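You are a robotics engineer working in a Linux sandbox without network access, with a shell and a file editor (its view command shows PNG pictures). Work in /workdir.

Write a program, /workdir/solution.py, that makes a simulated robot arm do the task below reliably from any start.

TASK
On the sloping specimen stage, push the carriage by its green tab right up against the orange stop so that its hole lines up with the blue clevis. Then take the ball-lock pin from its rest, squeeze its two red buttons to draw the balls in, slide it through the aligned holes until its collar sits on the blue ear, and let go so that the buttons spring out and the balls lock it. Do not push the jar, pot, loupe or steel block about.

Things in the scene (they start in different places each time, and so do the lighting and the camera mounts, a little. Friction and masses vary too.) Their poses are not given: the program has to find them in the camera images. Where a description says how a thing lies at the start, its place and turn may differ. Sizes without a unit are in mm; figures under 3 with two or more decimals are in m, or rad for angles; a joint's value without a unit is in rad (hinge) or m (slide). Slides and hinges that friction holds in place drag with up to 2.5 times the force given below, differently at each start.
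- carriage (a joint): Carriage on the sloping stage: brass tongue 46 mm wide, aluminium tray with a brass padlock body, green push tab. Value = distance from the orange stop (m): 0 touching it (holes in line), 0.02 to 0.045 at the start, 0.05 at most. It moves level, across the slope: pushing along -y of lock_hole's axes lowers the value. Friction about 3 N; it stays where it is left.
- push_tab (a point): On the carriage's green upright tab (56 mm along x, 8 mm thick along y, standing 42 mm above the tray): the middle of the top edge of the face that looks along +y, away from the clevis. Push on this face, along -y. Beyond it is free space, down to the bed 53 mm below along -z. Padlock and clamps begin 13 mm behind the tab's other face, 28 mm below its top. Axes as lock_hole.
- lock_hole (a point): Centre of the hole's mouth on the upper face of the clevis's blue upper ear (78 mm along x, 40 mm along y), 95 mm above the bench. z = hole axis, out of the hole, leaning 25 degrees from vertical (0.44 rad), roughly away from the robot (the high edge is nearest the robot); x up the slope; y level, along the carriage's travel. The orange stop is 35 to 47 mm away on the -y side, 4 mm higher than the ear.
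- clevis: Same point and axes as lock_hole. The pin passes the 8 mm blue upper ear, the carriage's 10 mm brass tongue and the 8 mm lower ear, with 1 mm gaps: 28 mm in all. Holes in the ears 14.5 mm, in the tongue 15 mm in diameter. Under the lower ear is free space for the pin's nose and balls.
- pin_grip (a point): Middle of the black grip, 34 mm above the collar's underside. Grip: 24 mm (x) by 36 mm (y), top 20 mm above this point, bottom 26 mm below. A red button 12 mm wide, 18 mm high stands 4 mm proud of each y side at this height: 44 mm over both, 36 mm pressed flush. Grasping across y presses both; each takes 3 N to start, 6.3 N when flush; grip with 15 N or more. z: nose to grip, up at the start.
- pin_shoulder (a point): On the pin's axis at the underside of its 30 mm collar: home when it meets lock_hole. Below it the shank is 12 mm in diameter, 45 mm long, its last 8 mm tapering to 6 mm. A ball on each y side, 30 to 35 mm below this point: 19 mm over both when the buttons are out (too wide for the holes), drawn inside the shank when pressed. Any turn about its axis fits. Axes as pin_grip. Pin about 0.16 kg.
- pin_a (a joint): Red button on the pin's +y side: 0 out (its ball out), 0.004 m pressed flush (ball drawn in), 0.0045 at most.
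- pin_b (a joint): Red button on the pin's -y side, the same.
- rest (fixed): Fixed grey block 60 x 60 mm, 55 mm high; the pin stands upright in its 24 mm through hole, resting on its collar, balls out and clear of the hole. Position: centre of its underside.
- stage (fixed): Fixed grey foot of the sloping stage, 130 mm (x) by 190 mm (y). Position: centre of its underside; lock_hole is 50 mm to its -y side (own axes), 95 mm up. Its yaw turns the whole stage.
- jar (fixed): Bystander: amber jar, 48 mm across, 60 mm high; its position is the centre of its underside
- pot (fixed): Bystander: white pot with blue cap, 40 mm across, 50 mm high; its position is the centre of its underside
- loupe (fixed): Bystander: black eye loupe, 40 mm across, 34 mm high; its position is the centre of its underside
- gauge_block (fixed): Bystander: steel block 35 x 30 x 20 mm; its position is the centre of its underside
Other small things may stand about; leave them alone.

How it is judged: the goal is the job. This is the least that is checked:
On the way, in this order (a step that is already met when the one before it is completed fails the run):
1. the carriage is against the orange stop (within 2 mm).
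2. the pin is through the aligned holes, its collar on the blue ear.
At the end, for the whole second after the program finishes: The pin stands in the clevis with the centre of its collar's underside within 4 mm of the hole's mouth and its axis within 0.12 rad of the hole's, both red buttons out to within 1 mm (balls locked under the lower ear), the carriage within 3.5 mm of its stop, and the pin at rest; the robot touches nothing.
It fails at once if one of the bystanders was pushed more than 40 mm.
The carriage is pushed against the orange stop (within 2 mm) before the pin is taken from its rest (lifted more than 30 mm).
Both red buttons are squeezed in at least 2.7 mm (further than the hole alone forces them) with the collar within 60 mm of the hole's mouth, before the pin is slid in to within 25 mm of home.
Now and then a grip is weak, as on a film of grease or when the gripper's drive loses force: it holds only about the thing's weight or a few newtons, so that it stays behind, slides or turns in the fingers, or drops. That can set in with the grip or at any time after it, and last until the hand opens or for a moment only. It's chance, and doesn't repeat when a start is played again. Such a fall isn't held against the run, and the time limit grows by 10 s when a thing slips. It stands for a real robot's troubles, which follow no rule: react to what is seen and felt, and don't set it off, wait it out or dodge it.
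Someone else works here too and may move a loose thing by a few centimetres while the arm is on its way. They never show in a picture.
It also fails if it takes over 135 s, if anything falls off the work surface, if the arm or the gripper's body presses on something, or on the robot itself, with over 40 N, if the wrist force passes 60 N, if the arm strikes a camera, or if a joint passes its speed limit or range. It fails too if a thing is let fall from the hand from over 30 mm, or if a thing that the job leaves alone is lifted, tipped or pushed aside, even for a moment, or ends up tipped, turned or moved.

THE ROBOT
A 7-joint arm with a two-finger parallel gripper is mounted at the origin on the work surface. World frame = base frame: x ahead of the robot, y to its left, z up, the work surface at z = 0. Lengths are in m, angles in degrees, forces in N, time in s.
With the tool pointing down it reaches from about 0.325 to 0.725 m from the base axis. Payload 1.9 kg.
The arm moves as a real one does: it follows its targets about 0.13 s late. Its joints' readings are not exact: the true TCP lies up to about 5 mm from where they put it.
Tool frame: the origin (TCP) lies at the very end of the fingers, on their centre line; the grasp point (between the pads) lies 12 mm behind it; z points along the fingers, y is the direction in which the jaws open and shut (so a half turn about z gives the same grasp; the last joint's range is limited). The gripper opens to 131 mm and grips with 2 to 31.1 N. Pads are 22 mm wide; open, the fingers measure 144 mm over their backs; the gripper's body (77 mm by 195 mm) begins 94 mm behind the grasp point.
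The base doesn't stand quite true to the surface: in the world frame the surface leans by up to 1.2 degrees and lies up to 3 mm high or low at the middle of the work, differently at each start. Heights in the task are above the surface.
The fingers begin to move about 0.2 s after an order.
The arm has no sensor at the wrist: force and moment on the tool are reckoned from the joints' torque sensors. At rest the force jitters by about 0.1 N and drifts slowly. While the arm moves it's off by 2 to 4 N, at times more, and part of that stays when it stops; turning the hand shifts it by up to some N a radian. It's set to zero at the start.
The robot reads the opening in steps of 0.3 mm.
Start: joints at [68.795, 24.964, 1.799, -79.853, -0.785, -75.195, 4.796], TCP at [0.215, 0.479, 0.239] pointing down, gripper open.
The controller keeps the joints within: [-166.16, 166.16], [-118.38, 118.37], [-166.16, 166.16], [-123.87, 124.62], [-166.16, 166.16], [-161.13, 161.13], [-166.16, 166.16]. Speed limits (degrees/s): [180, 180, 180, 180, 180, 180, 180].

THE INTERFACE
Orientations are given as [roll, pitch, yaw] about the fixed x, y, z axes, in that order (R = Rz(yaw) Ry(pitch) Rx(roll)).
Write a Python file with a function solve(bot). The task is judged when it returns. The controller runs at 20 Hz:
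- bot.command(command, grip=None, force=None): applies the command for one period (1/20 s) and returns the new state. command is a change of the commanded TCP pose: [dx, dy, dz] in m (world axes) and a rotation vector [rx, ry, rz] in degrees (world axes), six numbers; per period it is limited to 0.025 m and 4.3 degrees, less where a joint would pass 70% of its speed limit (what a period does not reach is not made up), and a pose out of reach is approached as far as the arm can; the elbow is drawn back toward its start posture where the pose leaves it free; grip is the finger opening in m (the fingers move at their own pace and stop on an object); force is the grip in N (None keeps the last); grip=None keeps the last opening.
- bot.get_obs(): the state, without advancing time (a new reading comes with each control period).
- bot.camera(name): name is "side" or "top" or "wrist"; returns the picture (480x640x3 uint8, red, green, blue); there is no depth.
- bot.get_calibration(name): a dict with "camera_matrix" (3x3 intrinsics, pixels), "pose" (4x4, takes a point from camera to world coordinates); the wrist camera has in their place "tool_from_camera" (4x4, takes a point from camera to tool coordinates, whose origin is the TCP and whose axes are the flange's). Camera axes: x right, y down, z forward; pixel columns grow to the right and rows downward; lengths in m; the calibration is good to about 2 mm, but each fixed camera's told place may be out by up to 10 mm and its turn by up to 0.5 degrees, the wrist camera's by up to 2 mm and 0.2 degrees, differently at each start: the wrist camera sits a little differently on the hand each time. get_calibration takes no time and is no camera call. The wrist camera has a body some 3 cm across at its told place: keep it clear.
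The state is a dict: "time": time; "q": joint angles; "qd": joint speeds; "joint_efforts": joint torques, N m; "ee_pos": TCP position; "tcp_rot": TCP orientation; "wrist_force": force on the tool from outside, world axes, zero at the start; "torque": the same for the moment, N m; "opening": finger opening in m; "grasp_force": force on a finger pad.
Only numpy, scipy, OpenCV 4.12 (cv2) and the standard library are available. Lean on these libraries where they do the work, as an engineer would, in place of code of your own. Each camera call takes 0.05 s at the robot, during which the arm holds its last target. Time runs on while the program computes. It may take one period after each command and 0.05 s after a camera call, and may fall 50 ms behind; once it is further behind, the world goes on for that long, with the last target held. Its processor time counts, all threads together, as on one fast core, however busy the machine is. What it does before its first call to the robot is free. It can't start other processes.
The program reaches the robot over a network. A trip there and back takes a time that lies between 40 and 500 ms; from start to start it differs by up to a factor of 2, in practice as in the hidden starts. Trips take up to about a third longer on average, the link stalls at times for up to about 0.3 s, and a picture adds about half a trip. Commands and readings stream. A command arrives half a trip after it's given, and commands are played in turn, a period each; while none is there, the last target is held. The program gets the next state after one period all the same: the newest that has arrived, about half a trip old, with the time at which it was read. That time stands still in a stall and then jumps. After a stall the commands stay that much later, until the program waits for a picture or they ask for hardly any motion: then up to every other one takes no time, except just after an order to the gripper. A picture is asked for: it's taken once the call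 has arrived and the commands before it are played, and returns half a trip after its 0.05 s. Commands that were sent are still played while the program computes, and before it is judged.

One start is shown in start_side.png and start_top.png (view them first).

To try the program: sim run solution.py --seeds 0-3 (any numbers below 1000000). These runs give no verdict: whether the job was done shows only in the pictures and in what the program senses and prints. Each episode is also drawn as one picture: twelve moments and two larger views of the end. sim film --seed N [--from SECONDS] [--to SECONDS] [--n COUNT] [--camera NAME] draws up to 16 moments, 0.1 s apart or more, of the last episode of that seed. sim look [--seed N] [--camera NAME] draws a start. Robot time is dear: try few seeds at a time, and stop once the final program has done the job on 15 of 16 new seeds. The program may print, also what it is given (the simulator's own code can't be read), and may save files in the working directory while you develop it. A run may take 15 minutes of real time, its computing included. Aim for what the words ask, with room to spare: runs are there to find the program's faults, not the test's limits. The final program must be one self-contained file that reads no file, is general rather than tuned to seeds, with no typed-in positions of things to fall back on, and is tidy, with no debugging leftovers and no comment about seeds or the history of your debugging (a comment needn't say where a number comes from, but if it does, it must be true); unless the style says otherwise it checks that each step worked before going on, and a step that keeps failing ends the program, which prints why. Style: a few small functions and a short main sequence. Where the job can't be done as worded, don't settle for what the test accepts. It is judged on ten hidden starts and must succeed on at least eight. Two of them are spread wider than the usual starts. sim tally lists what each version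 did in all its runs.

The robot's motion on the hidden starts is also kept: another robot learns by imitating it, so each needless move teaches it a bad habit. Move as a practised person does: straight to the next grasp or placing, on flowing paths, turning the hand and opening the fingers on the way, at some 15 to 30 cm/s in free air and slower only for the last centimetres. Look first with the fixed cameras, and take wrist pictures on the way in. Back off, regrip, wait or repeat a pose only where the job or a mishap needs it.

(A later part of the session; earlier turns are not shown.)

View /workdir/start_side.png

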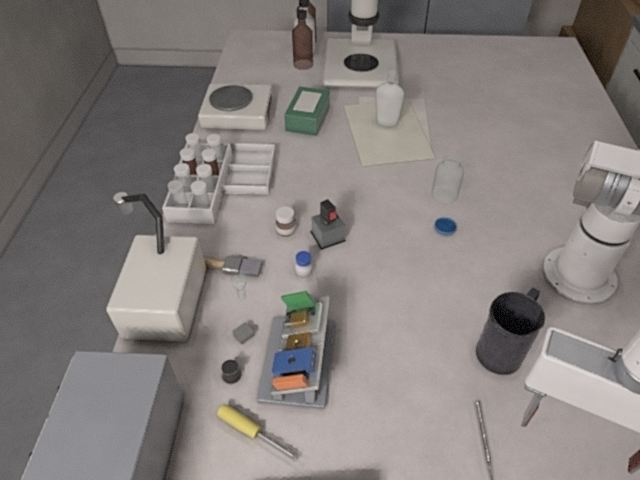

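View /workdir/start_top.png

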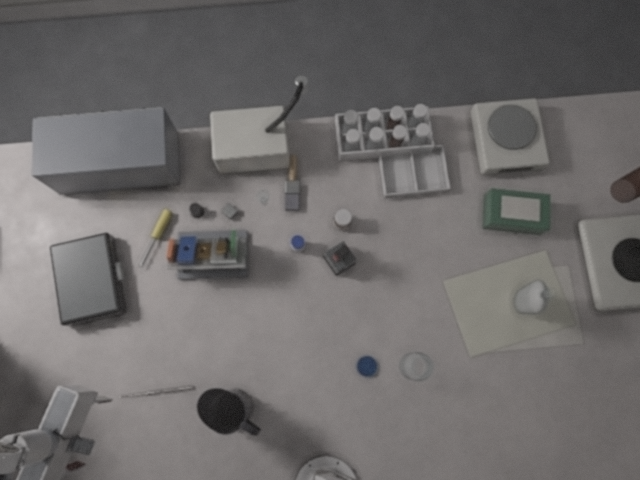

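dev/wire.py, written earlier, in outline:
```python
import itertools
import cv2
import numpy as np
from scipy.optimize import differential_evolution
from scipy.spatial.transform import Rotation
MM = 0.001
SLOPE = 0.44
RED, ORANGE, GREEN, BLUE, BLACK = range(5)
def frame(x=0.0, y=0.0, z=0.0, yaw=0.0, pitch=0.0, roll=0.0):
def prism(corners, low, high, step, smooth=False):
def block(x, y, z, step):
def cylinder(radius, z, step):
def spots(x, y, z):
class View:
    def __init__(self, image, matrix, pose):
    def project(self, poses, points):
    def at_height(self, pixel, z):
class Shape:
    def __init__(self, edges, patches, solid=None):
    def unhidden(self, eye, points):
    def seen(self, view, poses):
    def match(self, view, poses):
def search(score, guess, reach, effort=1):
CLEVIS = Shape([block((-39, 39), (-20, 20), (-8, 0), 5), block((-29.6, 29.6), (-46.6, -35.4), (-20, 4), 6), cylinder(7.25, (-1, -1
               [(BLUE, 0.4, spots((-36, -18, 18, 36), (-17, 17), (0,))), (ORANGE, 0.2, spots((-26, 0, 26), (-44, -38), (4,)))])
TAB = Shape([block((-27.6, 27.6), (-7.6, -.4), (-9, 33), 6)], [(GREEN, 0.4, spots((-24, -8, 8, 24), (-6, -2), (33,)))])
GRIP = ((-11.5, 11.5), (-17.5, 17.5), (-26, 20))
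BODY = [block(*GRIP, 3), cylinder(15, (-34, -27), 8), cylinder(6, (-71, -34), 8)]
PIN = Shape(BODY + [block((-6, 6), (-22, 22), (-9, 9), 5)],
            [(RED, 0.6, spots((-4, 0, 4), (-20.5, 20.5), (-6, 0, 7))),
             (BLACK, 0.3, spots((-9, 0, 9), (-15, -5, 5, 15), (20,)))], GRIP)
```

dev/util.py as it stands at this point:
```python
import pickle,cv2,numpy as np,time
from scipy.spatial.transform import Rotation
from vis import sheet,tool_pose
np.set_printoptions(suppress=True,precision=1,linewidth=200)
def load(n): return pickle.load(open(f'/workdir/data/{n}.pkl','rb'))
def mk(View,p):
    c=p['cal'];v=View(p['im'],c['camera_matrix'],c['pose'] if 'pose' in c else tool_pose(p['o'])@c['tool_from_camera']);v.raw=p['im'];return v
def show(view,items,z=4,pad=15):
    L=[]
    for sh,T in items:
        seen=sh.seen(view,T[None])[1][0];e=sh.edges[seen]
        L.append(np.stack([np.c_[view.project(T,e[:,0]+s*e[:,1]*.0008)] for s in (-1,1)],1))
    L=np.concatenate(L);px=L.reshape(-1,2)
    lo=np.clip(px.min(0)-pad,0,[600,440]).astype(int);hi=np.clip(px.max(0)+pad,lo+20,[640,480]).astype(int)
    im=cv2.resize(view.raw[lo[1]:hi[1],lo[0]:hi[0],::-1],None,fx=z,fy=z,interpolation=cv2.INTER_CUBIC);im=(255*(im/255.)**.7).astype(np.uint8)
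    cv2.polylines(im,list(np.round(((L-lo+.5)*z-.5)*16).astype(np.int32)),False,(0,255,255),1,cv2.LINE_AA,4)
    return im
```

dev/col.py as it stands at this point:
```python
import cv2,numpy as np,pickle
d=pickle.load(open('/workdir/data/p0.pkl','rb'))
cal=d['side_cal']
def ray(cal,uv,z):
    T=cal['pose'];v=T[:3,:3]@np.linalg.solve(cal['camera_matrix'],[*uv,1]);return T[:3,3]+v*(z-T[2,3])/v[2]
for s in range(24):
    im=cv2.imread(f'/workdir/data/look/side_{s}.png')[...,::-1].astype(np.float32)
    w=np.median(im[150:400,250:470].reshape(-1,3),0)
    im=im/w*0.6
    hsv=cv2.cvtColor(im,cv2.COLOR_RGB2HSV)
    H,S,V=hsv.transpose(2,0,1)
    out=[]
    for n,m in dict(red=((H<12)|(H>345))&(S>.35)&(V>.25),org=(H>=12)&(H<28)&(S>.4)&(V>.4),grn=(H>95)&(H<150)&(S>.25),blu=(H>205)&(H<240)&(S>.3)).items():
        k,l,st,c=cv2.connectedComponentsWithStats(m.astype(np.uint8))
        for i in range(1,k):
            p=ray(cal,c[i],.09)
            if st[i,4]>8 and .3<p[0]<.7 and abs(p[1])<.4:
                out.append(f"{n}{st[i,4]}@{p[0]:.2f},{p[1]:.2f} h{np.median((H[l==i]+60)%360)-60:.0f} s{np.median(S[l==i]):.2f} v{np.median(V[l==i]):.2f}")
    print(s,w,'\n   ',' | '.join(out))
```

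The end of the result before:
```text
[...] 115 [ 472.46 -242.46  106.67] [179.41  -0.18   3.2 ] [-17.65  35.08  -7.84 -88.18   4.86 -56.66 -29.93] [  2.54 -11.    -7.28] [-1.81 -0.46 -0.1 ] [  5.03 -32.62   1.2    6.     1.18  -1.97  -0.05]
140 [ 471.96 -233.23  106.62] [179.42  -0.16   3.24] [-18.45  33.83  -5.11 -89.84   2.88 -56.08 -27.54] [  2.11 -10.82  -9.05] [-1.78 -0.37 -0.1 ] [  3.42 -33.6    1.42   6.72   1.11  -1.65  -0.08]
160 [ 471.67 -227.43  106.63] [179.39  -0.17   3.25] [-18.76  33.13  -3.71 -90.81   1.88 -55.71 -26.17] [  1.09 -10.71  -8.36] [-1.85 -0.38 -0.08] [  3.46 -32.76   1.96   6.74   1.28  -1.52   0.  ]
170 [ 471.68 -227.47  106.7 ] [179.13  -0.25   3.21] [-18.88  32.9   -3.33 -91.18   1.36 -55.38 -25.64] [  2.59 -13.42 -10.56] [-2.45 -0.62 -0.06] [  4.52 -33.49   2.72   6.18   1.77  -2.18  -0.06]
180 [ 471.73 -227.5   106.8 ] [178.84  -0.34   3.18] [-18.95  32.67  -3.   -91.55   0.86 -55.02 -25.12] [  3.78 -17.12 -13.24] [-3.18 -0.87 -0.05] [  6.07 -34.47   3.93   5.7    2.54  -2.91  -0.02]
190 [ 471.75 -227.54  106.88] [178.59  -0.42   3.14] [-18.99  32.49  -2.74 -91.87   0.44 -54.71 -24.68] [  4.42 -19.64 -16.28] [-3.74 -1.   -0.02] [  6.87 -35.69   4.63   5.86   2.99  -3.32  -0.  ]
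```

```bash
cd /workdir/dev; cat > t4.py <<'E'
from wire import *
from util import *
from scipy.optimize import minimize
ims=[]
def pads(g,t,L,w=11):
    return Shape([block((-w,w),(s*g+min(0,s*t),s*g+max(0,s*t)),(-L,0),4) for s in (-1,1)],[])
for n,i in (('e0',4),('e0',5),('e1',4),('e1',5),('r0',2),('r1',2),('r1',5)):
    p=load(n)['pics'][i];v=mk(View,p);T=tool_pose(p['o']);g=p['o']['opening']*500
    best=[]
    for t in (1.5,2,2.5,3,3.5):
      for L in (44,48,52,56,60):
        S=pads(g,t,L);x,q=search(lambda x:S.match(v,T@frame(*x)),[0,0,0],[.004,.004,.006]);best.append((q,t,L,x))
    best.sort(key=lambda b:-b[0])
    for q,t,L,x in best[:2]: print(n,i,round(q,3),t,L,x*1e3)
    q,t,L,x=best[0];ims.append(show(v,[(pads(g,t,L),T@frame(*x))],3))
sheet(ims,3)
ims=[]
G=((-11.4,11.4),(-17.4,17.4),(-26,19.2))
HEAD=Shape([block(*G,3),cylinder(15,(-34,-26),8),block((-5.7,5.7),(-21.8,21.8),(-9,9),5)],PIN.patches,G)
REST=Shape([block((-29.7,29.7),(-29.7,29.7),(-86,-34),6),block((-31.5,31.5),(-31.5,31.5),(-89,-86),12)],[],G)
rng=np.random.default_rng(0)
for n,x0,idx in (('e0',[.455,-.08,.09],(0,5,6)),('e1',[.506,.187,.093],(0,5,6)),('r0',[.505,-.135,.09],(0,2,)),('r1',[.57,.05,.088],(0,2,))):
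    P=load(n)['pics']
    for i in idx:
        v=mk(View,P[i])
        for r in range(3):
            t2=time.time()
            x,q=search(lambda x:HEAD.match(v,frame(*x[:4]))+REST.match(v,frame(*x[:3],x[4])),np.r_[x0,0,0]+rng.uniform(-1,1,5)*[.004,.004,.0,.04,.1],[.025,.025,.012 if i else .002,1.57,.8],3)
            print(n,i,x*[1e3,1e3,1e3,57.3,57.3],round(q,2),round(time.time()-t2,2))
        ims.append(show(v,[(HEAD,frame(*x[:4])),(REST,frame(*x[:3],x[4]))],4 if i else 7,8))
sheet(ims,4,'/workdir/pics/m1.png')
E
python3 t4.py
```

View /workdir/pics/m.png

View /workdir/pics/m1.png

```text
e0 4 0.817 2.5 60 [-2.5  0.5 -1.8]
e0 4 0.803 2.5 56 [-2.6  0.6 -1.5]
e0 5 0.854 2 56 [-1.   0.3 -3.7]
e0 5 0.853 1.5 56 [-0.7  0.1 -4. ]
e1 4 0.717 3 60 [-1.9 -1.5 -2.1]
e1 4 0.715 2.5 60 [-1.4 -1.7 -2.7]
e1 5 0.717 2 60 [-0.1 -2.  -5.2]
e1 5 0.711 2 52 [-0.5 -1.8 -4.1]
r0 2 0.862 2.5 60 [-2.3  0.2 -2.4]
r0 2 0.856 1.5 52 [-1.7  0.3 -2.8]
r1 2 0.875 1.5 56 [-0.9  0.1 -2. ]
r1 2 0.871 2.5 56 [-1.2  0.3 -1.8]
r1 5 0.775 3 60 [-0.8  0.3 -3. ]
r1 5 0.767 2.5 60 [-0.3  0.  -4.2]
e0 0 [456.9 -69.4  90.5  37.3  27. ] 1.34 0.08
e0 0 [456.6 -68.8  90.4  34.7  25. ] 1.34 0.09
e0 0 [456.5 -70.   89.5  34.5  26.9] 1.34 0.07
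e0 5 [460.9 -82.9  92.7  40.7  29. ] 1.35 0.09
e0 5 [461.  -82.8  94.   40.3  29. ] 1.35 0.08
e0 5 [461.  -82.8  94.1  40.3  28.9] 1.35 0.09
e0 6 [460.8 -82.2  94.9  39.3  28.1] 1.34 0.1
e0 6 [460.9 -82.1  95.2  40.4  27.6] 1.34 0.1
e0 6 [460.8 -82.2  94.9  39.2  28.2] 1.34 0.09
e1 0 [506.1 191.1  92.1  -0.7   9.9] 1.48 0.09
e1 0 [506.1 190.9  92.   -0.5   9.5] 1.48 0.08
e1 0 [506.1 191.6  92.9  -0.6  10.1] 1.48 0.07
e1 5 [510.9 190.6  93.6   4.    9.3] 1.4 0.12
e1 5 [510.9 190.6  93.5   3.9   9.2] 1.4 0.11
e1 5 [510.9 190.6  93.6   3.9   9.3] 1.4 0.13
e1 6 [510.1 190.9  92.8   3.8   8.2] 1.41 0.11
e1 6 [510.1 190.9  93.    3.6   8.2] 1.41 0.12
e1 6 [509.9 190.8  92.4   3.8   8.4] 1.41 0.13
r0 0 [ 514.1 -120.7   89.4  -28.8  -27.7] 1.45 0.08
r0 0 [ 514.1 -120.4   90.3  -26.8  -28.4] 1.45 0.06
r0 0 [ 514.1 -120.2   90.   -28.8  -27.9] 1.45 0.07
r0 2 [ 503.3 -142.2   84.3  -31.4  -29.6] 1.53 0.11
r0 2 [ 503.3 -142.3   84.5  -31.4  -28.7] 1.52 0.08
r0 2 [ 504.5 -141.9   87.9  -31.4  -29.9] 1.51 0.08
r1 0 [563.9  49.6  87.6  -5.4  -6.2] 1.48 0.09
r1 0 [564.1  47.9  88.4  -5.5  -7.5] 1.47 0.06
r1 0 [563.9  50.2  88.3  -5.3  -5.9] 1.48 0.07
r1 2 [566.3  47.6  88.9  -7.4  -7.4] 1.52 0.11
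r1 2 [566.3  47.6  88.8  -7.3  -7.4] 1.52 0.11
r1 2 [566.4  47.6  89.5  -7.5  -7.4] 1.52 0.12
```

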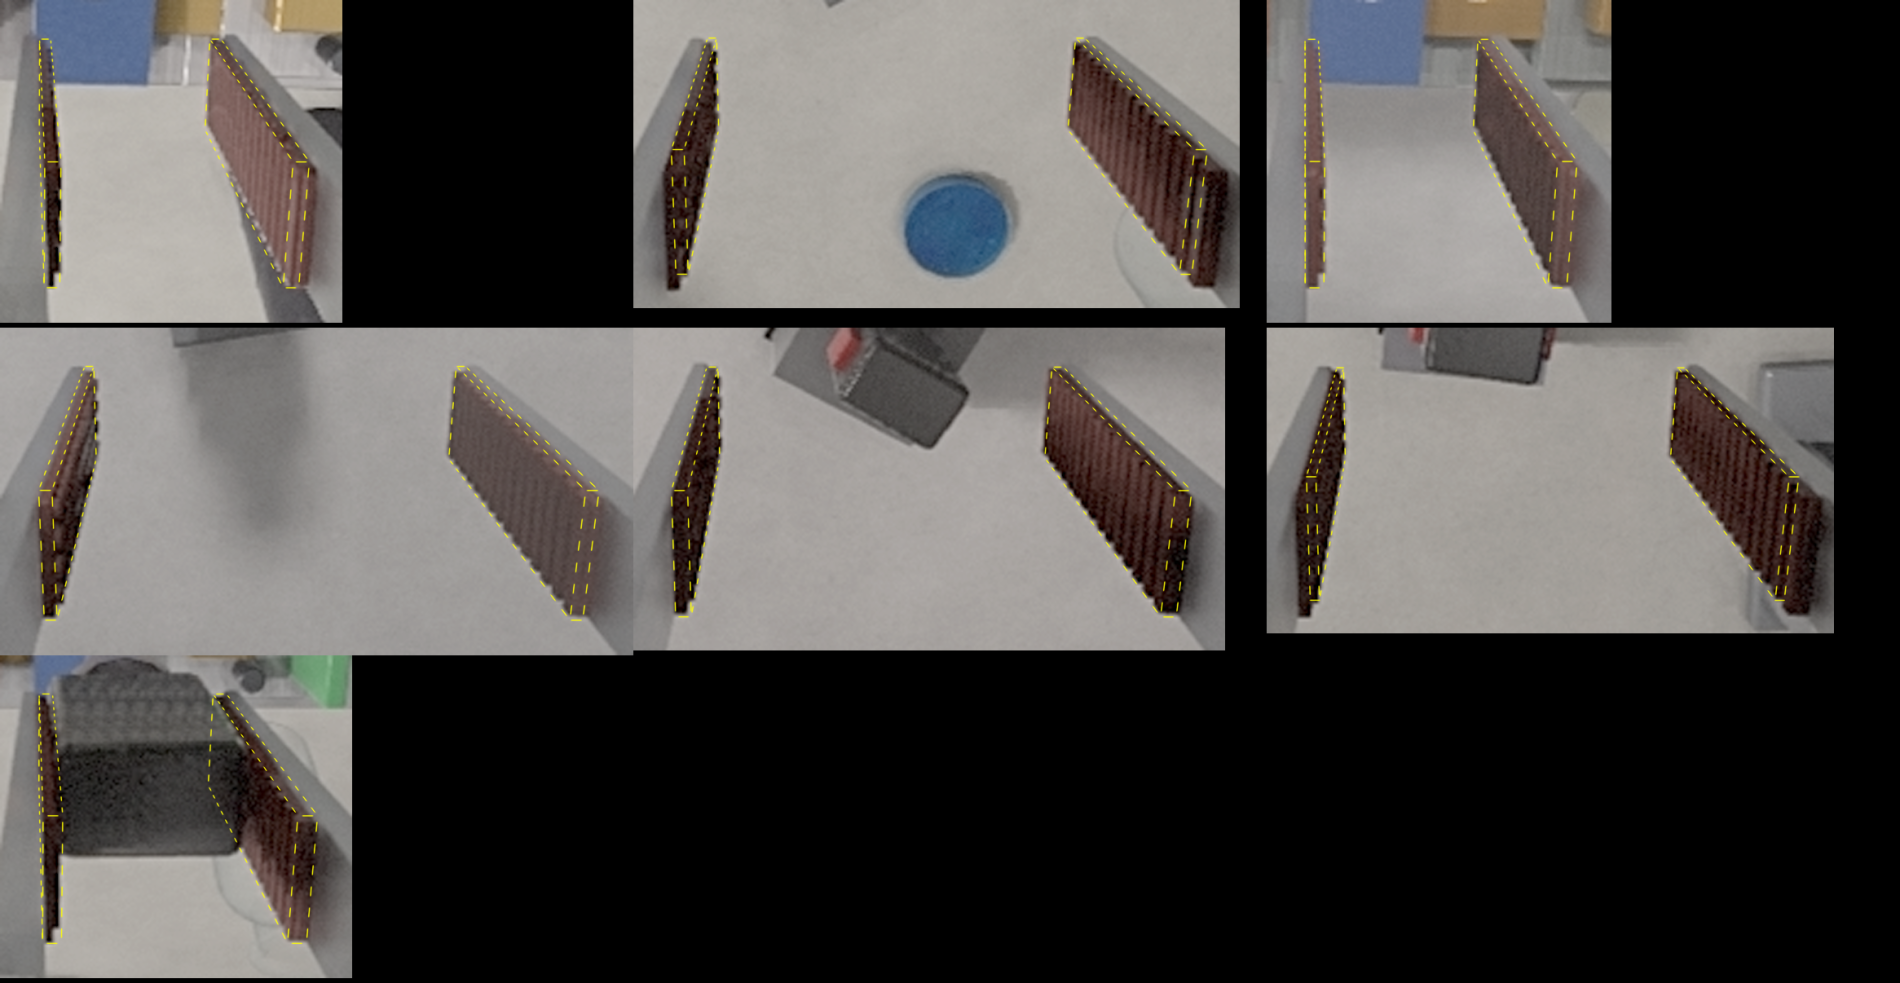

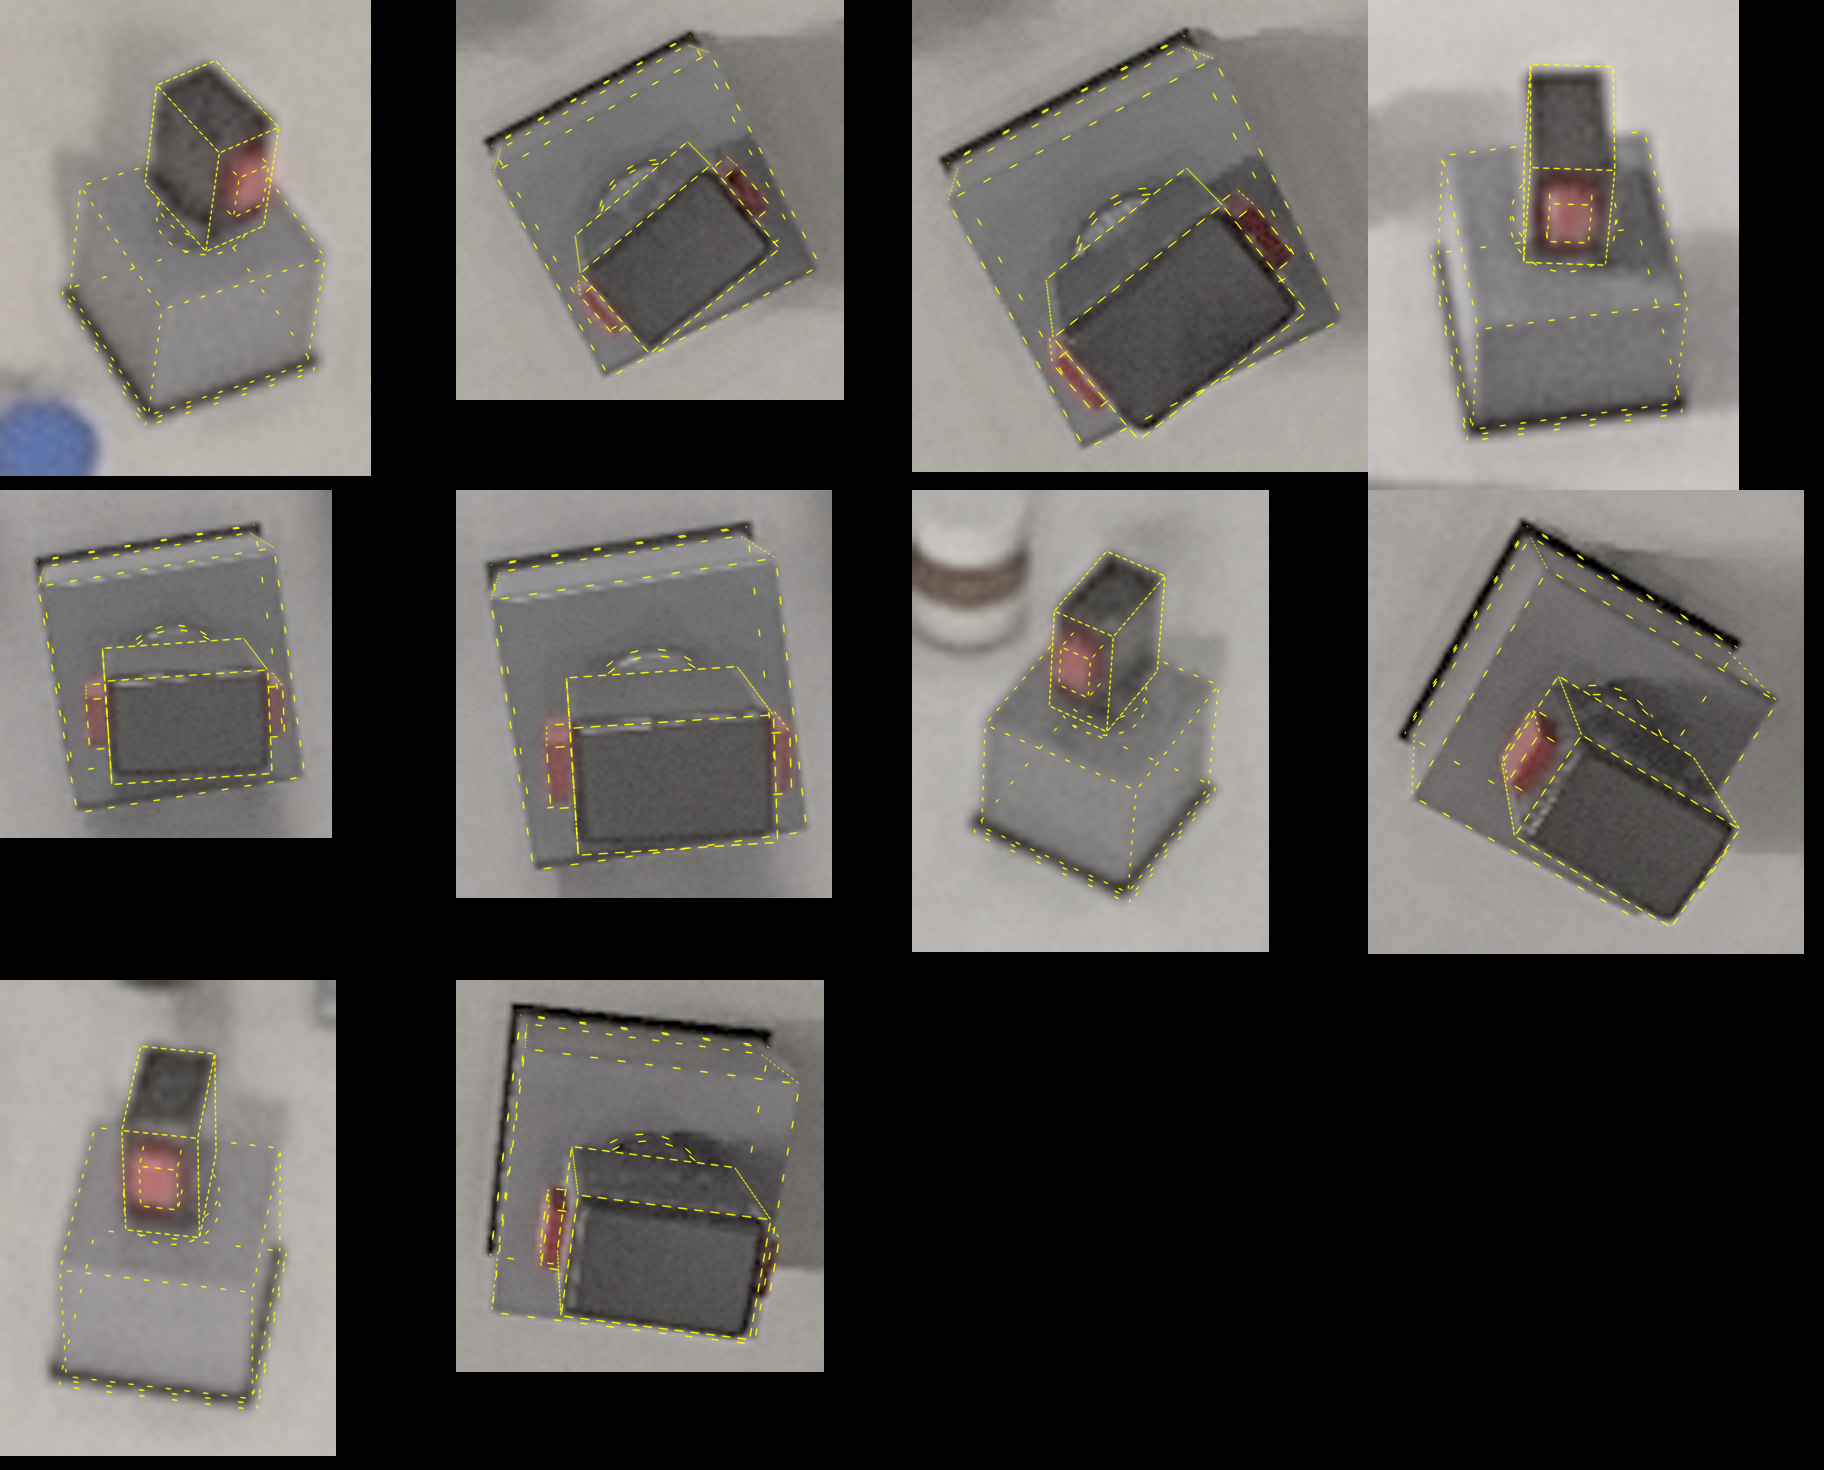

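```bash
cd /workdir; cat > solution.py <<'E'
"""Push the carriage against its stop, then lock it with the ball-lock pin.

Poses are 4x4 matrices in the world frame. The pin's frame is pin_grip and the stage's is lock_hole.
Things are found by matching wire models of them to the edges and colours in a picture.
"""
import itertools

import cv2
import numpy as np
from numpy.linalg import inv, norm
from scipy.optimize import differential_evolution
from scipy.spatial.transform import Rotation

MM = 0.001
PERIOD = 0.05
SLOPE = 0.44
HOLE_HEIGHT = 0.095
STANDING_HEIGHT = 0.089     # pin_grip above the bench while the pin is in its rest
SHANK = 0.045
TAB_SHUT = 0.090            # y of the tab's face with the carriage at its stop
FINGER = 0.007              # from the middle of the shut hand to a finger's back
BITE = 0.017                # how far the fingertips reach past pin_grip
OPEN = 0.075
GRIP_FORCE = 25.0
FAST, NEAR, SLOW, CREEP = 0.28, 0.12, 0.045, 0.016      # m/s
TURN_RATE = 1.0             # rad/s
SHOULDER_HEIGHT, HAND_LENGTH = 0.282, 0.339
EASY_SPAN = (0.39, 0.74)    # shoulder to wrist, with the elbow neither folded up nor straight
RED, ORANGE, GREEN, BLUE, BLACK = range(5)


class Failure(Exception):
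    """A step did not work."""


def frame(x=0.0, y=0.0, z=0.0, yaw=0.0, pitch=0.0, roll=0.0):
    """The pose at a place and turn; arrays give a stack of poses."""
    values = np.stack(np.broadcast_arrays(x, y, z, yaw, pitch, roll), axis=-1)
    pose = np.zeros(values.shape[:-1] + (4, 4)) + np.eye(4)
    pose[..., :3, 3] = values[..., :3]
    pose[..., :3, :3] = Rotation.from_euler("ZYX", values[..., 3:]).as_matrix()
    return pose


def heading(pose):
    """Yaw of a pose whose y axis is about level."""
    return np.arctan2(-pose[0, 1], pose[1, 1])


SEATED = frame(z=0.034, yaw=np.pi)      # the pin at home, in the stage's frame


# ---------------------------------------------------------------- wire models (sizes in mm)

def prism(corners, heights, step, rounded=False):
    """Samples along an upright prism's edges: point, direction, both faces' normals, outline-only flag."""
    corners = np.c_[corners, np.zeros(len(corners))]
    up, sides = np.array([0, 0, 1.0]), np.roll(corners, -1, axis=0) - corners
    low, high = np.outer(heights, up)
    out = np.cross(sides, up)
    samples = []
    for i, corner in enumerate(corners):
        for start, run, normals, flag in ((corner + high, sides[i], (out[i], up), False),
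                                          (corner + low, sides[i], (out[i], -up), False),
                                          (corner + low, high - low, (out[i], out[i - 1]), rounded)):
            count = int(np.ceil(norm(run) / step))
            samples += [[(start + run * (k + 0.5) / count) * MM, run / norm(run), *normals, [flag] * 3]
                        for k in range(count)]
    return np.array(samples, np.float32)


def block(x, y, z, step):
    return prism([(x[0], y[0]), (x[1], y[0]), (x[1], y[1]), (x[0], y[1])], z, step)


def cylinder(radius, z, step):
    angles = np.linspace(0, 2 * np.pi, 16, endpoint=False)
    return prism(radius * np.c_[np.cos(angles), np.sin(angles)], z, step, rounded=True)


def spots(x, y, z):
    return np.array(list(itertools.product(x, y, z))) * MM


class Shape:
    """Edges, patches (colour, weight, points) and a solid box that may hide some of them."""

    def __init__(self, edges, patches=(), solid=None):
        self.edges, self.patches, self.solid = np.concatenate(edges), patches, solid

    def unhidden(self, eye, points):
        if self.solid is None:
            return True
        enter, leave = 0.004, 1.0
        for axis, limits in enumerate(self.solid):
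            run = eye[:, axis, None] - points[:, axis] + 1e-9
            a, b = ((limit * MM - points[:, axis]) / run for limit in limits)
            enter, leave = np.maximum(enter, np.minimum(a, b)), np.minimum(leave, np.maximum(a, b))
        return enter > leave

    def seen(self, view, poses):
        """The camera's place in each pose's frame, and which edge samples show from there."""
        eye = (inv(poses) @ view.pose[:, 3])[:, :3].astype(np.float32)
        point, _, first, second, flag = self.edges.transpose(1, 0, 2)
        facing = sum(eye @ normal.T > (point * normal).sum(1) for normal in (first, second))
        return eye, ((facing == 1) | (facing == 2) & (flag[:, 0] == 0)) & self.unhidden(eye, point)

    def match(self, view, poses):
        """How well the picture agrees with the shape at each of the poses."""
        eye, seen = self.seen(view, poses)
        score = 2 * ((view.edge_strength(poses, self.edges[:, 0], self.edges[:, 1]) - 0.15) * seen).mean(1)
        for colour, weight, points in self.patches:
            found = cv2.remap(view.colour[colour], *view.project(poses, points), cv2.INTER_LINEAR)
            score += weight * ((found - 0.3) * self.unhidden(eye, points)).mean(1)
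        return score


# Bevelled parts are drawn a little under size, where their edges show.
GRIP = ((-11.2, 11.2), (-17.2, 17.2), (-26, 19.2))
GRIP_EDGES = [block(*GRIP, 3), cylinder(15, (-34, -26), 8)]
GRIP_TOP = (BLACK, 0.3, spots((-9, 0, 9), (-15, -5, 5, 15), (20,)))
HEAD = Shape(GRIP_EDGES + [block((-5.7, 5.7), (-21.8, 21.8), (-9, 9), 5)],
             [GRIP_TOP, (RED, 0.6, spots((-4, 0, 4), (-20.5, 20.5), (-6, 0, 7)))], GRIP)
SQUEEZED = Shape(GRIP_EDGES, [GRIP_TOP, (RED, -0.3, spots((-9, 0, 9), (-15, 15), (20,)))], GRIP)
REST = Shape([block((-29.7, 29.7), (-29.7, 29.7), (-86, -34), 6),
              block((-33, 33), (-33, 33), (-89, -86), 12)], solid=GRIP)
PADS = Shape([block((-12, 10), y, (-63, -2), 4) for y in ((-20.5, -18), (18, 20.5))])
CLEVIS = Shape([block((-39, 39), (-20, 20), (-8, 0), 5), cylinder(7.25, (-1, -1), 5)[::2],
                block((-29.6, 29.6), (-46.6, -35.4), (-20, 4), 6)],
               [(BLUE, 0.4, spots((-36, -18, 18, 36), (-17, 17), (0,))),
                (ORANGE, 0.2, spots((-26, 0, 26), (-44, -38), (4,)))])
TAB = Shape([block((-27.6, 27.6), (-7.6, -0.4), (-9, 33), 6)],
            [(GREEN, 0.4, spots((-24, -8, 8, 24), (-6, -2), (33,)))])


# ---------------------------------------------------------------- seeing

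class View:
    """One picture as edge and colour maps, with the camera's pose."""

    def __init__(self, image, matrix, pose):
        self.matrix, self.pose = matrix, pose
        rgb = image.astype(np.float32) / np.float32(np.median(image[:400:8, ::8], axis=(0, 1)))
        root = cv2.GaussianBlur(np.sqrt(rgb), (0, 0), 0.6)
        gx, gy = cv2.Scharr(root, -1, 1, 0, scale=1 / 32), cv2.Scharr(root, -1, 0, 1, scale=1 / 32)
        self.tensor = cv2.merge([cv2.transform(g, np.ones((1, 3))) for g in (gx * gx, gx * gy, gy * gy)])
        r, g, b = cv2.split(cv2.GaussianBlur(rgb, (0, 0), 1.0))
        grey = (r + g + b) / 3
        tints = (r - g - 2 * abs(g - b), r - g - 0.3 * abs(g - b), g - np.maximum(r, b), b - r)
        self.colour = [np.clip(c, 0, 1) for c in [4 * t / (grey + 0.3) for t in tints] + [1.6 - 2 * grey]]

    def project(self, poses, points):
        """Pixel columns and rows of points that are given in the frames poses."""
        camera = (self.matrix @ (inv(self.pose) @ poses)[..., :3, :]).astype(np.float32)
        p = camera[..., :3] @ points.T.astype(np.float32) + camera[..., 3:]
        return p[..., 0, :] / p[..., 2, :], p[..., 1, :] / p[..., 2, :]

    def edge_strength(self, poses, points, directions):
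        """From 0 to 1: how clear an edge runs through each point in its direction."""
        u, v = self.project(poses, points)
        du, dv = np.subtract(self.project(poses, points + directions * MM), (u, v))
        xx, xy, yy = cv2.split(cv2.remap(self.tensor, u, v, cv2.INTER_LINEAR))
        across = (xx * dv * dv - 2 * xy * du * dv + yy * du * du) / (du * du + dv * dv + 1e-9)
        edge = np.sqrt(np.maximum(across - 0.5 * (xx + yy - across), 0))
        return edge / (edge + 0.05)

    def blobs(self, colour, height, least):
        """Where the larger blobs of a colour lie if they are at this height; only those in reach."""
        mask = (self.colour[colour] > 0.3).astype(np.uint8)
        _, _, stats, centres = cv2.connectedComponentsWithStats(mask)
        centres = centres[[i for i in np.argsort(-stats[:, 4]) if i and stats[i, 4] >= least]]
        rays = np.c_[centres, np.ones(len(centres))] @ (self.pose[:3, :3] @ inv(self.matrix)).T
        points = self.pose[:3, 3] + rays * (height - self.pose[2, 3]) / rays[:, 2:]
        return [p for p in points if 0.25 < norm(p[:2]) < 0.8][:6]


def search(what, score, guesses, reach, least, effort=2):
    """The best-scoring parameters within reach of any of the guesses."""
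    fits = [differential_evolution(lambda x: -score(x), np.c_[np.subtract(guess, reach), np.add(guess, reach)],
                                   popsize=10 * effort, maxiter=45, mutation=(0.3, 0.8), recombination=0.9,
                                   tol=0.002, polish=False, rng=0, vectorized=True, updating="deferred")
            for guess in guesses]
    best = min(fits, key=lambda fit: fit.fun, default=None)
    if best is None or -best.fun < least:
        raise Failure(f"cannot see the {what}")
    return best.x


def find_stage(view, guesses, reach):
    """The stage's pose and the y of the tab's face, from guesses (x, y, z, yaw, tab)."""
    def score(x):
        stage = frame(*x[:4], -SLOPE)
        return CLEVIS.match(view, stage) + 0.6 * TAB.match(view, stage @ frame(y=x[4]))
    x = search("stage", score, guesses, reach, 0.8)
    return frame(*x[:4], -SLOPE), x[4]


def find_standing_pin(view, guesses, reach):
    """The pose of the pin in the middle of its rest, from guesses (x, y, z, yaw, the rest's yaw)."""
    def score(x):
        return HEAD.match(view, frame(*x[:4])) + REST.match(view, frame(*x[:3], x[4]))
    return frame(*search("pin", score, guesses, reach, 0.8, effort=3)[:4])


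def survey(view):
    """Rough poses of the stage and the pin from a fixed camera."""
    stage, tab = find_stage(view, [(*p, np.pi, 0.12) for p in view.blobs(BLUE, HOLE_HEIGHT, 150)],
                            (0.015, 0.015, 0.001, 1.0, 0.03))
    pin = find_standing_pin(view, [(*p, 0, 0) for p in view.blobs(RED, STANDING_HEIGHT, 8)],
                            (0.03, 0.03, 0.001, np.pi / 2, np.pi / 4))
    return stage, tab, pin


# ---------------------------------------------------------------- moving

class Arm:
    """Streams smooth paths to the robot and keeps its readings."""

    def __init__(self, bot):
        self.bot, self.states = bot, [bot.get_obs()]
        self.target, self.grip = self.pose, None

    @property
    def state(self):
        return self.states[-1]

    @property
    def pose(self):
        return frame(*self.state["ee_pos"], *np.radians(self.state["tcp_rot"][::-1]))

    def send(self, target):
        turn = Rotation.from_matrix(target[:3, :3] @ self.target[:3, :3].T).as_rotvec(degrees=True)
        change = np.r_[target[:3, 3] - self.target[:3, 3], turn]
        self.states.append(self.bot.command(change, self.grip, GRIP_FORCE))
        self.target = target

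    def follow(self, targets, until):
        for target in targets:
            self.send(target)
            if until and until():
                return True
        return False

    def wait(self, seconds, until=None):
        return self.follow([self.target] * round(seconds / PERIOD), until)

    def glide(self, *legs, until=None):
        """Move through legs (pose, speed) with rounded corners. True if until() cut it short."""
        start = self.target[:3, :3]
        poses = np.array([self.target] + [pose for pose, _ in legs])
        knots = np.c_[poses[:, :3, 3], Rotation.from_matrix(poses[:, :3, :3] @ start.T).as_rotvec()]
        steps = np.diff(knots, axis=0)
        spans = np.maximum(norm(steps[:, :3], axis=1) / [speed for _, speed in legs],
                           norm(steps[:, 3:], axis=1) / TURN_RATE)
        ticks = np.r_[0, np.cumsum(spans)] / PERIOD
        window = np.hanning(12)[1:-1] / np.hanning(12).sum()
        samples = np.arange(2 - len(window), ticks[-1] + len(window))
        path = np.array([np.convolve(np.interp(samples, ticks, k), window, "valid") for k in knots.T])
        targets = frame(*path[:3])
        targets[:, :3, :3] = Rotation.from_rotvec(path[3:].T).as_matrix() @ start
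        return self.follow(targets, until)

    def look(self, name="wrist"):
        if name == "wrist":
            self.wait(0.1)
        image, calibration = self.bot.camera(name), self.bot.get_calibration(name)
        self.states.append(self.bot.get_obs())
        self.target = self.pose
        pose = self.pose @ calibration["tool_from_camera"] if name == "wrist" else calibration["pose"]
        return View(image, calibration["camera_matrix"], pose)

    def blocked(self, direction, rise):
        """Whether the force against a direction has grown by rise with the hand standing still."""
        states = self.states[-40:]
        travel = np.array([s["ee_pos"] for s in states]) @ direction
        force = -np.array([s["wrist_force"] for s in states]) @ direction
        return force[-1] - force[abs(travel - travel[-1]) < 0.7 * MM].min() > rise


def hand_on(pin, lean):
    """The hand's pose across the buttons, leaning toward the pin's -x side."""
    return pin @ frame(pitch=-lean, roll=np.pi) @ frame(z=BITE)


def over_hole(stage, lean):
    """The pin's pose for a last look at the hole: near it, and not in the way of the camera."""
    return stage @ frame(x=0.012 + 0.06 * lean, z=SHANK + 0.028) @ SEATED


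def choose_lean(stage, pin):
    """The least lean of the hand on the pin that keeps both the rest and the hole in easy reach."""
    def span(hand):
        return norm((hand @ frame(z=-HAND_LENGTH))[:3, 3] - (0, 0, SHOULDER_HEIGHT))

    def strain(lean):
        return max(0, EASY_SPAN[0] - span(hand_on(pin, lean)),
                   span(hand_on(over_hole(stage, lean), lean)) - EASY_SPAN[1])
    return min(np.arange(0, SLOPE, 0.02), key=strain)


def arch(start, goal, height):
    """Two fast legs that lead from one pose to above another, at a height."""
    way = np.r_[(goal - start)[:2, 3], 0]
    way *= min(0.045 / (norm(way) + 1e-9), 0.4)
    return [(frame(*side * way[:2], max(height - pose[2, 3], 0)) @ pose, FAST)
            for side, pose in ((1, start), (-1, goal))]


# ---------------------------------------------------------------- the job

def push_carriage(arm, stage, tab):
    """Push the carriage against its stop; returns the stage's pose as seen from near."""
    def hand(y, lift=0.0):
        x, y, z = (stage @ (0, y + FINGER, 0.015, 1))[:3]
        return frame(x, y, z + lift, heading(stage) + np.pi, roll=np.pi)

    def at_stop():
        gap = (inv(stage) @ arm.pose)[1, 3] - FINGER - TAB_SHUT
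        return gap < 0.007 and arm.blocked(-stage[:3, 1], 3.5)

    arm.grip = 0.0
    arm.glide((hand(tab + 0.015, 0.09), FAST))
    stage, tab = find_stage(arm.look(), [(*stage[:3, 3], heading(stage) % (2 * np.pi), tab)],
                            (0.035, 0.035, 0.018, 0.15, 0.015))
    legs = [(hand(tab + 0.014), 1.5 * NEAR), (hand(TAB_SHUT + 0.003), SLOW)]
    for beyond in (0.013, 0.020, 0.027):
        if arm.glide(*legs, (hand(TAB_SHUT - beyond), 0.6 * SLOW), until=at_stop) or arm.wait(1.0, at_stop):
            return stage, [(hand(TAB_SHUT + 0.012, 0.005), NEAR), (hand(TAB_SHUT + 0.015, 0.06), FAST)]
        legs = []
    raise Failure("the carriage does not reach its stop")


def holding(arm):
    return 0.034 < arm.state["opening"] < 0.0375 and arm.state["grasp_force"] > 15


def solve(bot):
    arm = Arm(bot)
    stage, tab, pin = survey(arm.look("side"))
    print('side', stage[:3, 3] * 1e3, np.degrees(heading(stage)), tab, pin[:3, 3] * 1e3, np.degrees(heading(pin)))
    stage, away = push_carriage(arm, stage, tab)
    print('stage', stage[:3, 3] * 1e3, np.degrees(heading(stage)), 'stop at', (inv(stage) @ arm.pose)[1, 3], len(arm.states))
    lean = choose_lean(stage, pin)
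    arm.grip = None
    k = len(arm.states)
    def opener():
        if len(arm.states) > k + 10: arm.grip = OPEN
    arm.glide(*away, (hand_on(pin, lean) @ frame(z=-0.09), FAST), until=opener)
    pin = find_standing_pin(arm.look(), [(*pin[:3, 3], heading(pin), 0)], (0.035, 0.035, 0.018, 0.4, np.pi / 4))
    print('pin', pin[:3, 3] * 1e3, np.degrees(heading(pin)), 'lean', np.degrees(lean))
    hand = hand_on(pin, lean)
    arm.glide((hand @ frame(z=-0.045), 1.5 * NEAR), (hand, NEAR))
    arm.grip = 0.0
    if not arm.wait(1.8, lambda: holding(arm)):
        raise Failure(f"grip {arm.state['opening']} {arm.state['grasp_force']}")
    held = inv(hand) @ pin
    up, goal = frame(z=0.055) @ pin, over_hole(stage, lean)
    legs = [(up, 1.5 * NEAR), *arch(up, goal, 0.24), (goal, 1.5 * NEAR)]
    if arm.glide(*[(p @ inv(held), v) for p, v in legs], until=lambda: not holding(arm)):
        print('lost', arm.state)
        arm.wait(1); arm.look(); arm.look('side'); arm.look('top')
        return
    view = arm.look()
    x = search("hole", lambda x: CLEVIS.match(view, frame(*x, -SLOPE)), [(*stage[:3, 3], heading(stage))], (0.008, 0.008, 0.008, 0.04), 0.5)
    print('hole', (x[:3] - stage[:3, 3]) * 1e3)
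    stage = frame(*x, -SLOPE)
    tool = arm.pose
    y = search("pads", lambda x: PADS.match(view, tool @ frame(*x)), [(0, 0, 0)], (0.003, 0.004, 0.003), 0.3)
    print('pads', y * 1e3)
    held = frame(y=y[1]) @ held
    x = search("pin", lambda x: SQUEEZED.match(view, tool @ held @ frame(x[0], 0, x[1], 0, x[2])), [(0, 0, 0)], (0.01, 0.015, 0.3), 0.1)
    print('held', x * (1e3, 1e3, 57.3), len(arm.states))
    def hand(out):
        return stage @ frame(z=out) @ SEATED @ inv(held)
    axis = -stage[:3, 2]
    hit = lambda: arm.blocked(axis, 6)
    r = arm.glide((hand(SHANK + 0.014), NEAR), (hand(SHANK + 0.002), SLOW), (hand(SHANK - 0.009), CREEP), (hand(0.003), SLOW), (hand(-0.005), CREEP), until=hit) or arm.wait(1, hit)
    print('seat', r, (inv(stage) @ arm.pose @ held @ inv(SEATED))[:3, 3] * 1e3, len(arm.states))
    arm.wait(.7)
    print('seat', r, (inv(stage) @ arm.pose @ held @ inv(SEATED))[:3, 3] * 1e3, arm.state['wrist_force'])
    arm.grip = 0.06
    arm.wait(0.4)
    arm.glide((arm.target @ frame(z=-0.07), NEAR))
    arm.look()
E
cat > dev/mk.sh <<'E'
#!/bin/bash
cd /workdir; cat solution.py dev/rec.py $1 > dev/run.py; echo 'np.set_printoptions(suppress=True,precision=1,linewidth=200)' >> dev/run.py
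E
chmod +x dev/mk.sh
cat > dev/t5.py <<'E'
import sys;sys.path.insert(0,'/workdir')
from util import *
import solution as S
cal=load('p0')['side_cal']
de=S.differential_evolution;sc=[]
def spy(*a,**k):
    r=de(*a,**k);sc.append(round(-float(r.fun),2));return r
S.differential_evolution=spy
ims=[]
for s in range(int(sys.argv[1]),int(sys.argv[2])):
    im=cv2.imread(f'/workdir/data/look/side_{s}.png')[...,::-1].copy();t=time.time();sc.clear()
    v=S.View(im,cal['camera_matrix'],cal['pose']);v.raw=im
    try: st,tab,pin=S.survey(v)
    except S.Failure as e: print(s,e,sc);continue
    print(s,st[:3,3]*1e3,round(np.degrees(S.heading(st))%360-180),round(tab*1e3),pin[:3,3]*1e3,round(np.degrees(S.heading(pin))),'lean',round(np.degrees(S.choose_lean(st,pin))),sc,round(time.time()-t,2))
    a=show(v,[(S.CLEVIS,st),(S.TAB,st@S.frame(y=tab))],3,6);b=show(v,[(S.HEAD,pin)],5,6)
    h=max(len(a),len(b));ims.append(np.hstack([np.pad(i,((0,h-len(i)),(0,0),(0,0))) for i in (a,b)]))
sheet(ims,6)
E
cd dev; python3 t5.py 0 24
```

View /workdir/pics/m.png

```text
0 [464.8 291.2  95.1] -19 111 [456.2 -70.7  88.7] 46 lean 0 [1.51, 0.36, 0.16, 0.26, 0.35, 1.34, 0.34, -0.28, 0.42] 0.82
1 [ 429.5 -241.6   94.4] 21 123 [500.7 173.6  89.2] -1 lean 0 [1.72, 0.28, 0.34, 1.46, -0.09, 0.67] 0.55
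2 [489.  296.5  94.1] -17 122 [ 498.  -120.1   89.7] -26 lean 0 [1.4, 0.39, 0.16, 0.26, 0.3, 1.44, 0.5] 0.56
3 [ 475.8 -100.    94.1] 4 116 [577.9  69.4  88.5] -2 lean 0 [0.38, 1.47, 0.14, 0.25, 0.36, 1.5, 0.51, -0.06] 0.74
4 [445.3 318.9  95. ] -13 126 [ 490.8 -235.2   88.1] 1 lean 0 [1.42, 0.1, 0.36, 0.39, 0.02, 1.48] 0.63
5 [ 583.8 -129.9   94.7] -9 118 [537.2 208.1  89.4] -29 lean 11 [0.45, 1.46, 0.14, 0.2, 0.72, 0.09, 1.28] 0.77
6 [441.7 172.5  95.3] -3 130 [632.  -77.3  88.3] 5 lean 0 [1.5, 0.38, 0.25, 0.34, 1.57, -0.09, 0.57] 0.64
7 [ 565.1 -225.5   95.5] -8 129 [582.5  81.2  88. ] 0 lean 13 [1.22, 0.09, 0.26, 0.18, 1.49, 0.51] 0.62
8 [464.6 195.5  95.3] 12 90 [ 561.2 -100.6   89.3] -17 lean 0 [1.32, 0.1, 0.22, 0.27, 1.28, -0.06, 0.3] 0.77
9 [548.5 -65.1  94.6] 11 122 [576.3 128.3  89.4] -22 lean 2 [1.4, 0.28, 0.06, 0.13, -0.05, 0.51, 1.22] 0.71
10 [601.2 315.2  94.4] -14 124 [ 508.4 -147.    89.4] 4 lean 24 [0.94, 0.06, 0.23, 0.28, 0.21, 1.34] 0.6
11 [423.6 304.9  94.5] -16 117 [ 586.4 -178.7   89.8] -27 lean 0 [1.33, 0.12, 0.25, 0.27, 0.34, 1.09] 0.54
12 [528.9 -66.5  94.8] -13 114 [501.1 212.2  89.4] -19 lean 0 [1.52, 0.31, 0.18, 0.15, 1.39, 0.63] 0.6
13 [508.9  25.9  95. ] -11 114 [549.  236.5  88.2] -16 lean 0 [1.53, 0.39, 0.25, 0.17, 0.17, 1.49, 0.64] 0.68
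14 [640.9  -2.4  95.5] 15 118 [564.8 212.8  88.5] 22 lean 18 [1.55, 0.24, 0.41, 0.17, 1.38, 0.6, -0.08] 0.6
15 [509.  342.3  95.2] -20 129 [ 481.2 -299.2   88.7] -3 lean 6 [1.59, 0.59, 0.18, 0.44, 0.64, 0.02, 1.59] 0.77
16 [458.2 -49.   94.3] -1 126 [392.6 240.4  88.7] 13 lean 0 [1.62, 0.17, 0.53, 0.7, 1.35] 0.41
17 [555.3 204.1  95.4] -4 136 [ 458.8 -247.1   89. ] -24 lean 9 [1.51, 0.38, 0.2, 0.4, 0.45, 1.49] 0.42
18 [ 473.  -226.8   94.3] -16 131 [542.4 129.1  88.7] -3 lean 0 [0.4, 1.42, 0.16, 0.28, 0.06, 1.5, 0.7, 0.24] 0.78
19 [ 600.7 -117.9   95.3] -17 121 [410.1 203.1  88.6] -12 lean 14 [1.42, 0.17, 0.17, 0.37, 1.56, 0.6] 0.64
20 [ 499.6 -282.1   96. ] 2 106 [526.4 204.6  88.6] -3 lean 3 [1.31, 0.19, 0.17, 1.6, -0.0, 0.61] 0.58
21 [491.3 326.2  94.6] -16 110 [ 420.2 -103.5   88.8] 27 lean 1 [1.49, 0.35, 0.16, 0.34, 1.45, 0.69, -0.02] 0.69
22 [457.6 -48.3  94.2] 8 120 [611.7 175.   88. ] 10 lean 0 [1.25, 0.23, 0.16, 1.26, -0.02, 0.41] 0.64
23 [456.3 177.4  95.9] -13 124 [ 621.4 -114.1   88.7] -19 lean 0 [1.52, 0.17, 0.4, 0.26, 0.47, 0.37, 1.49] 0.63
```

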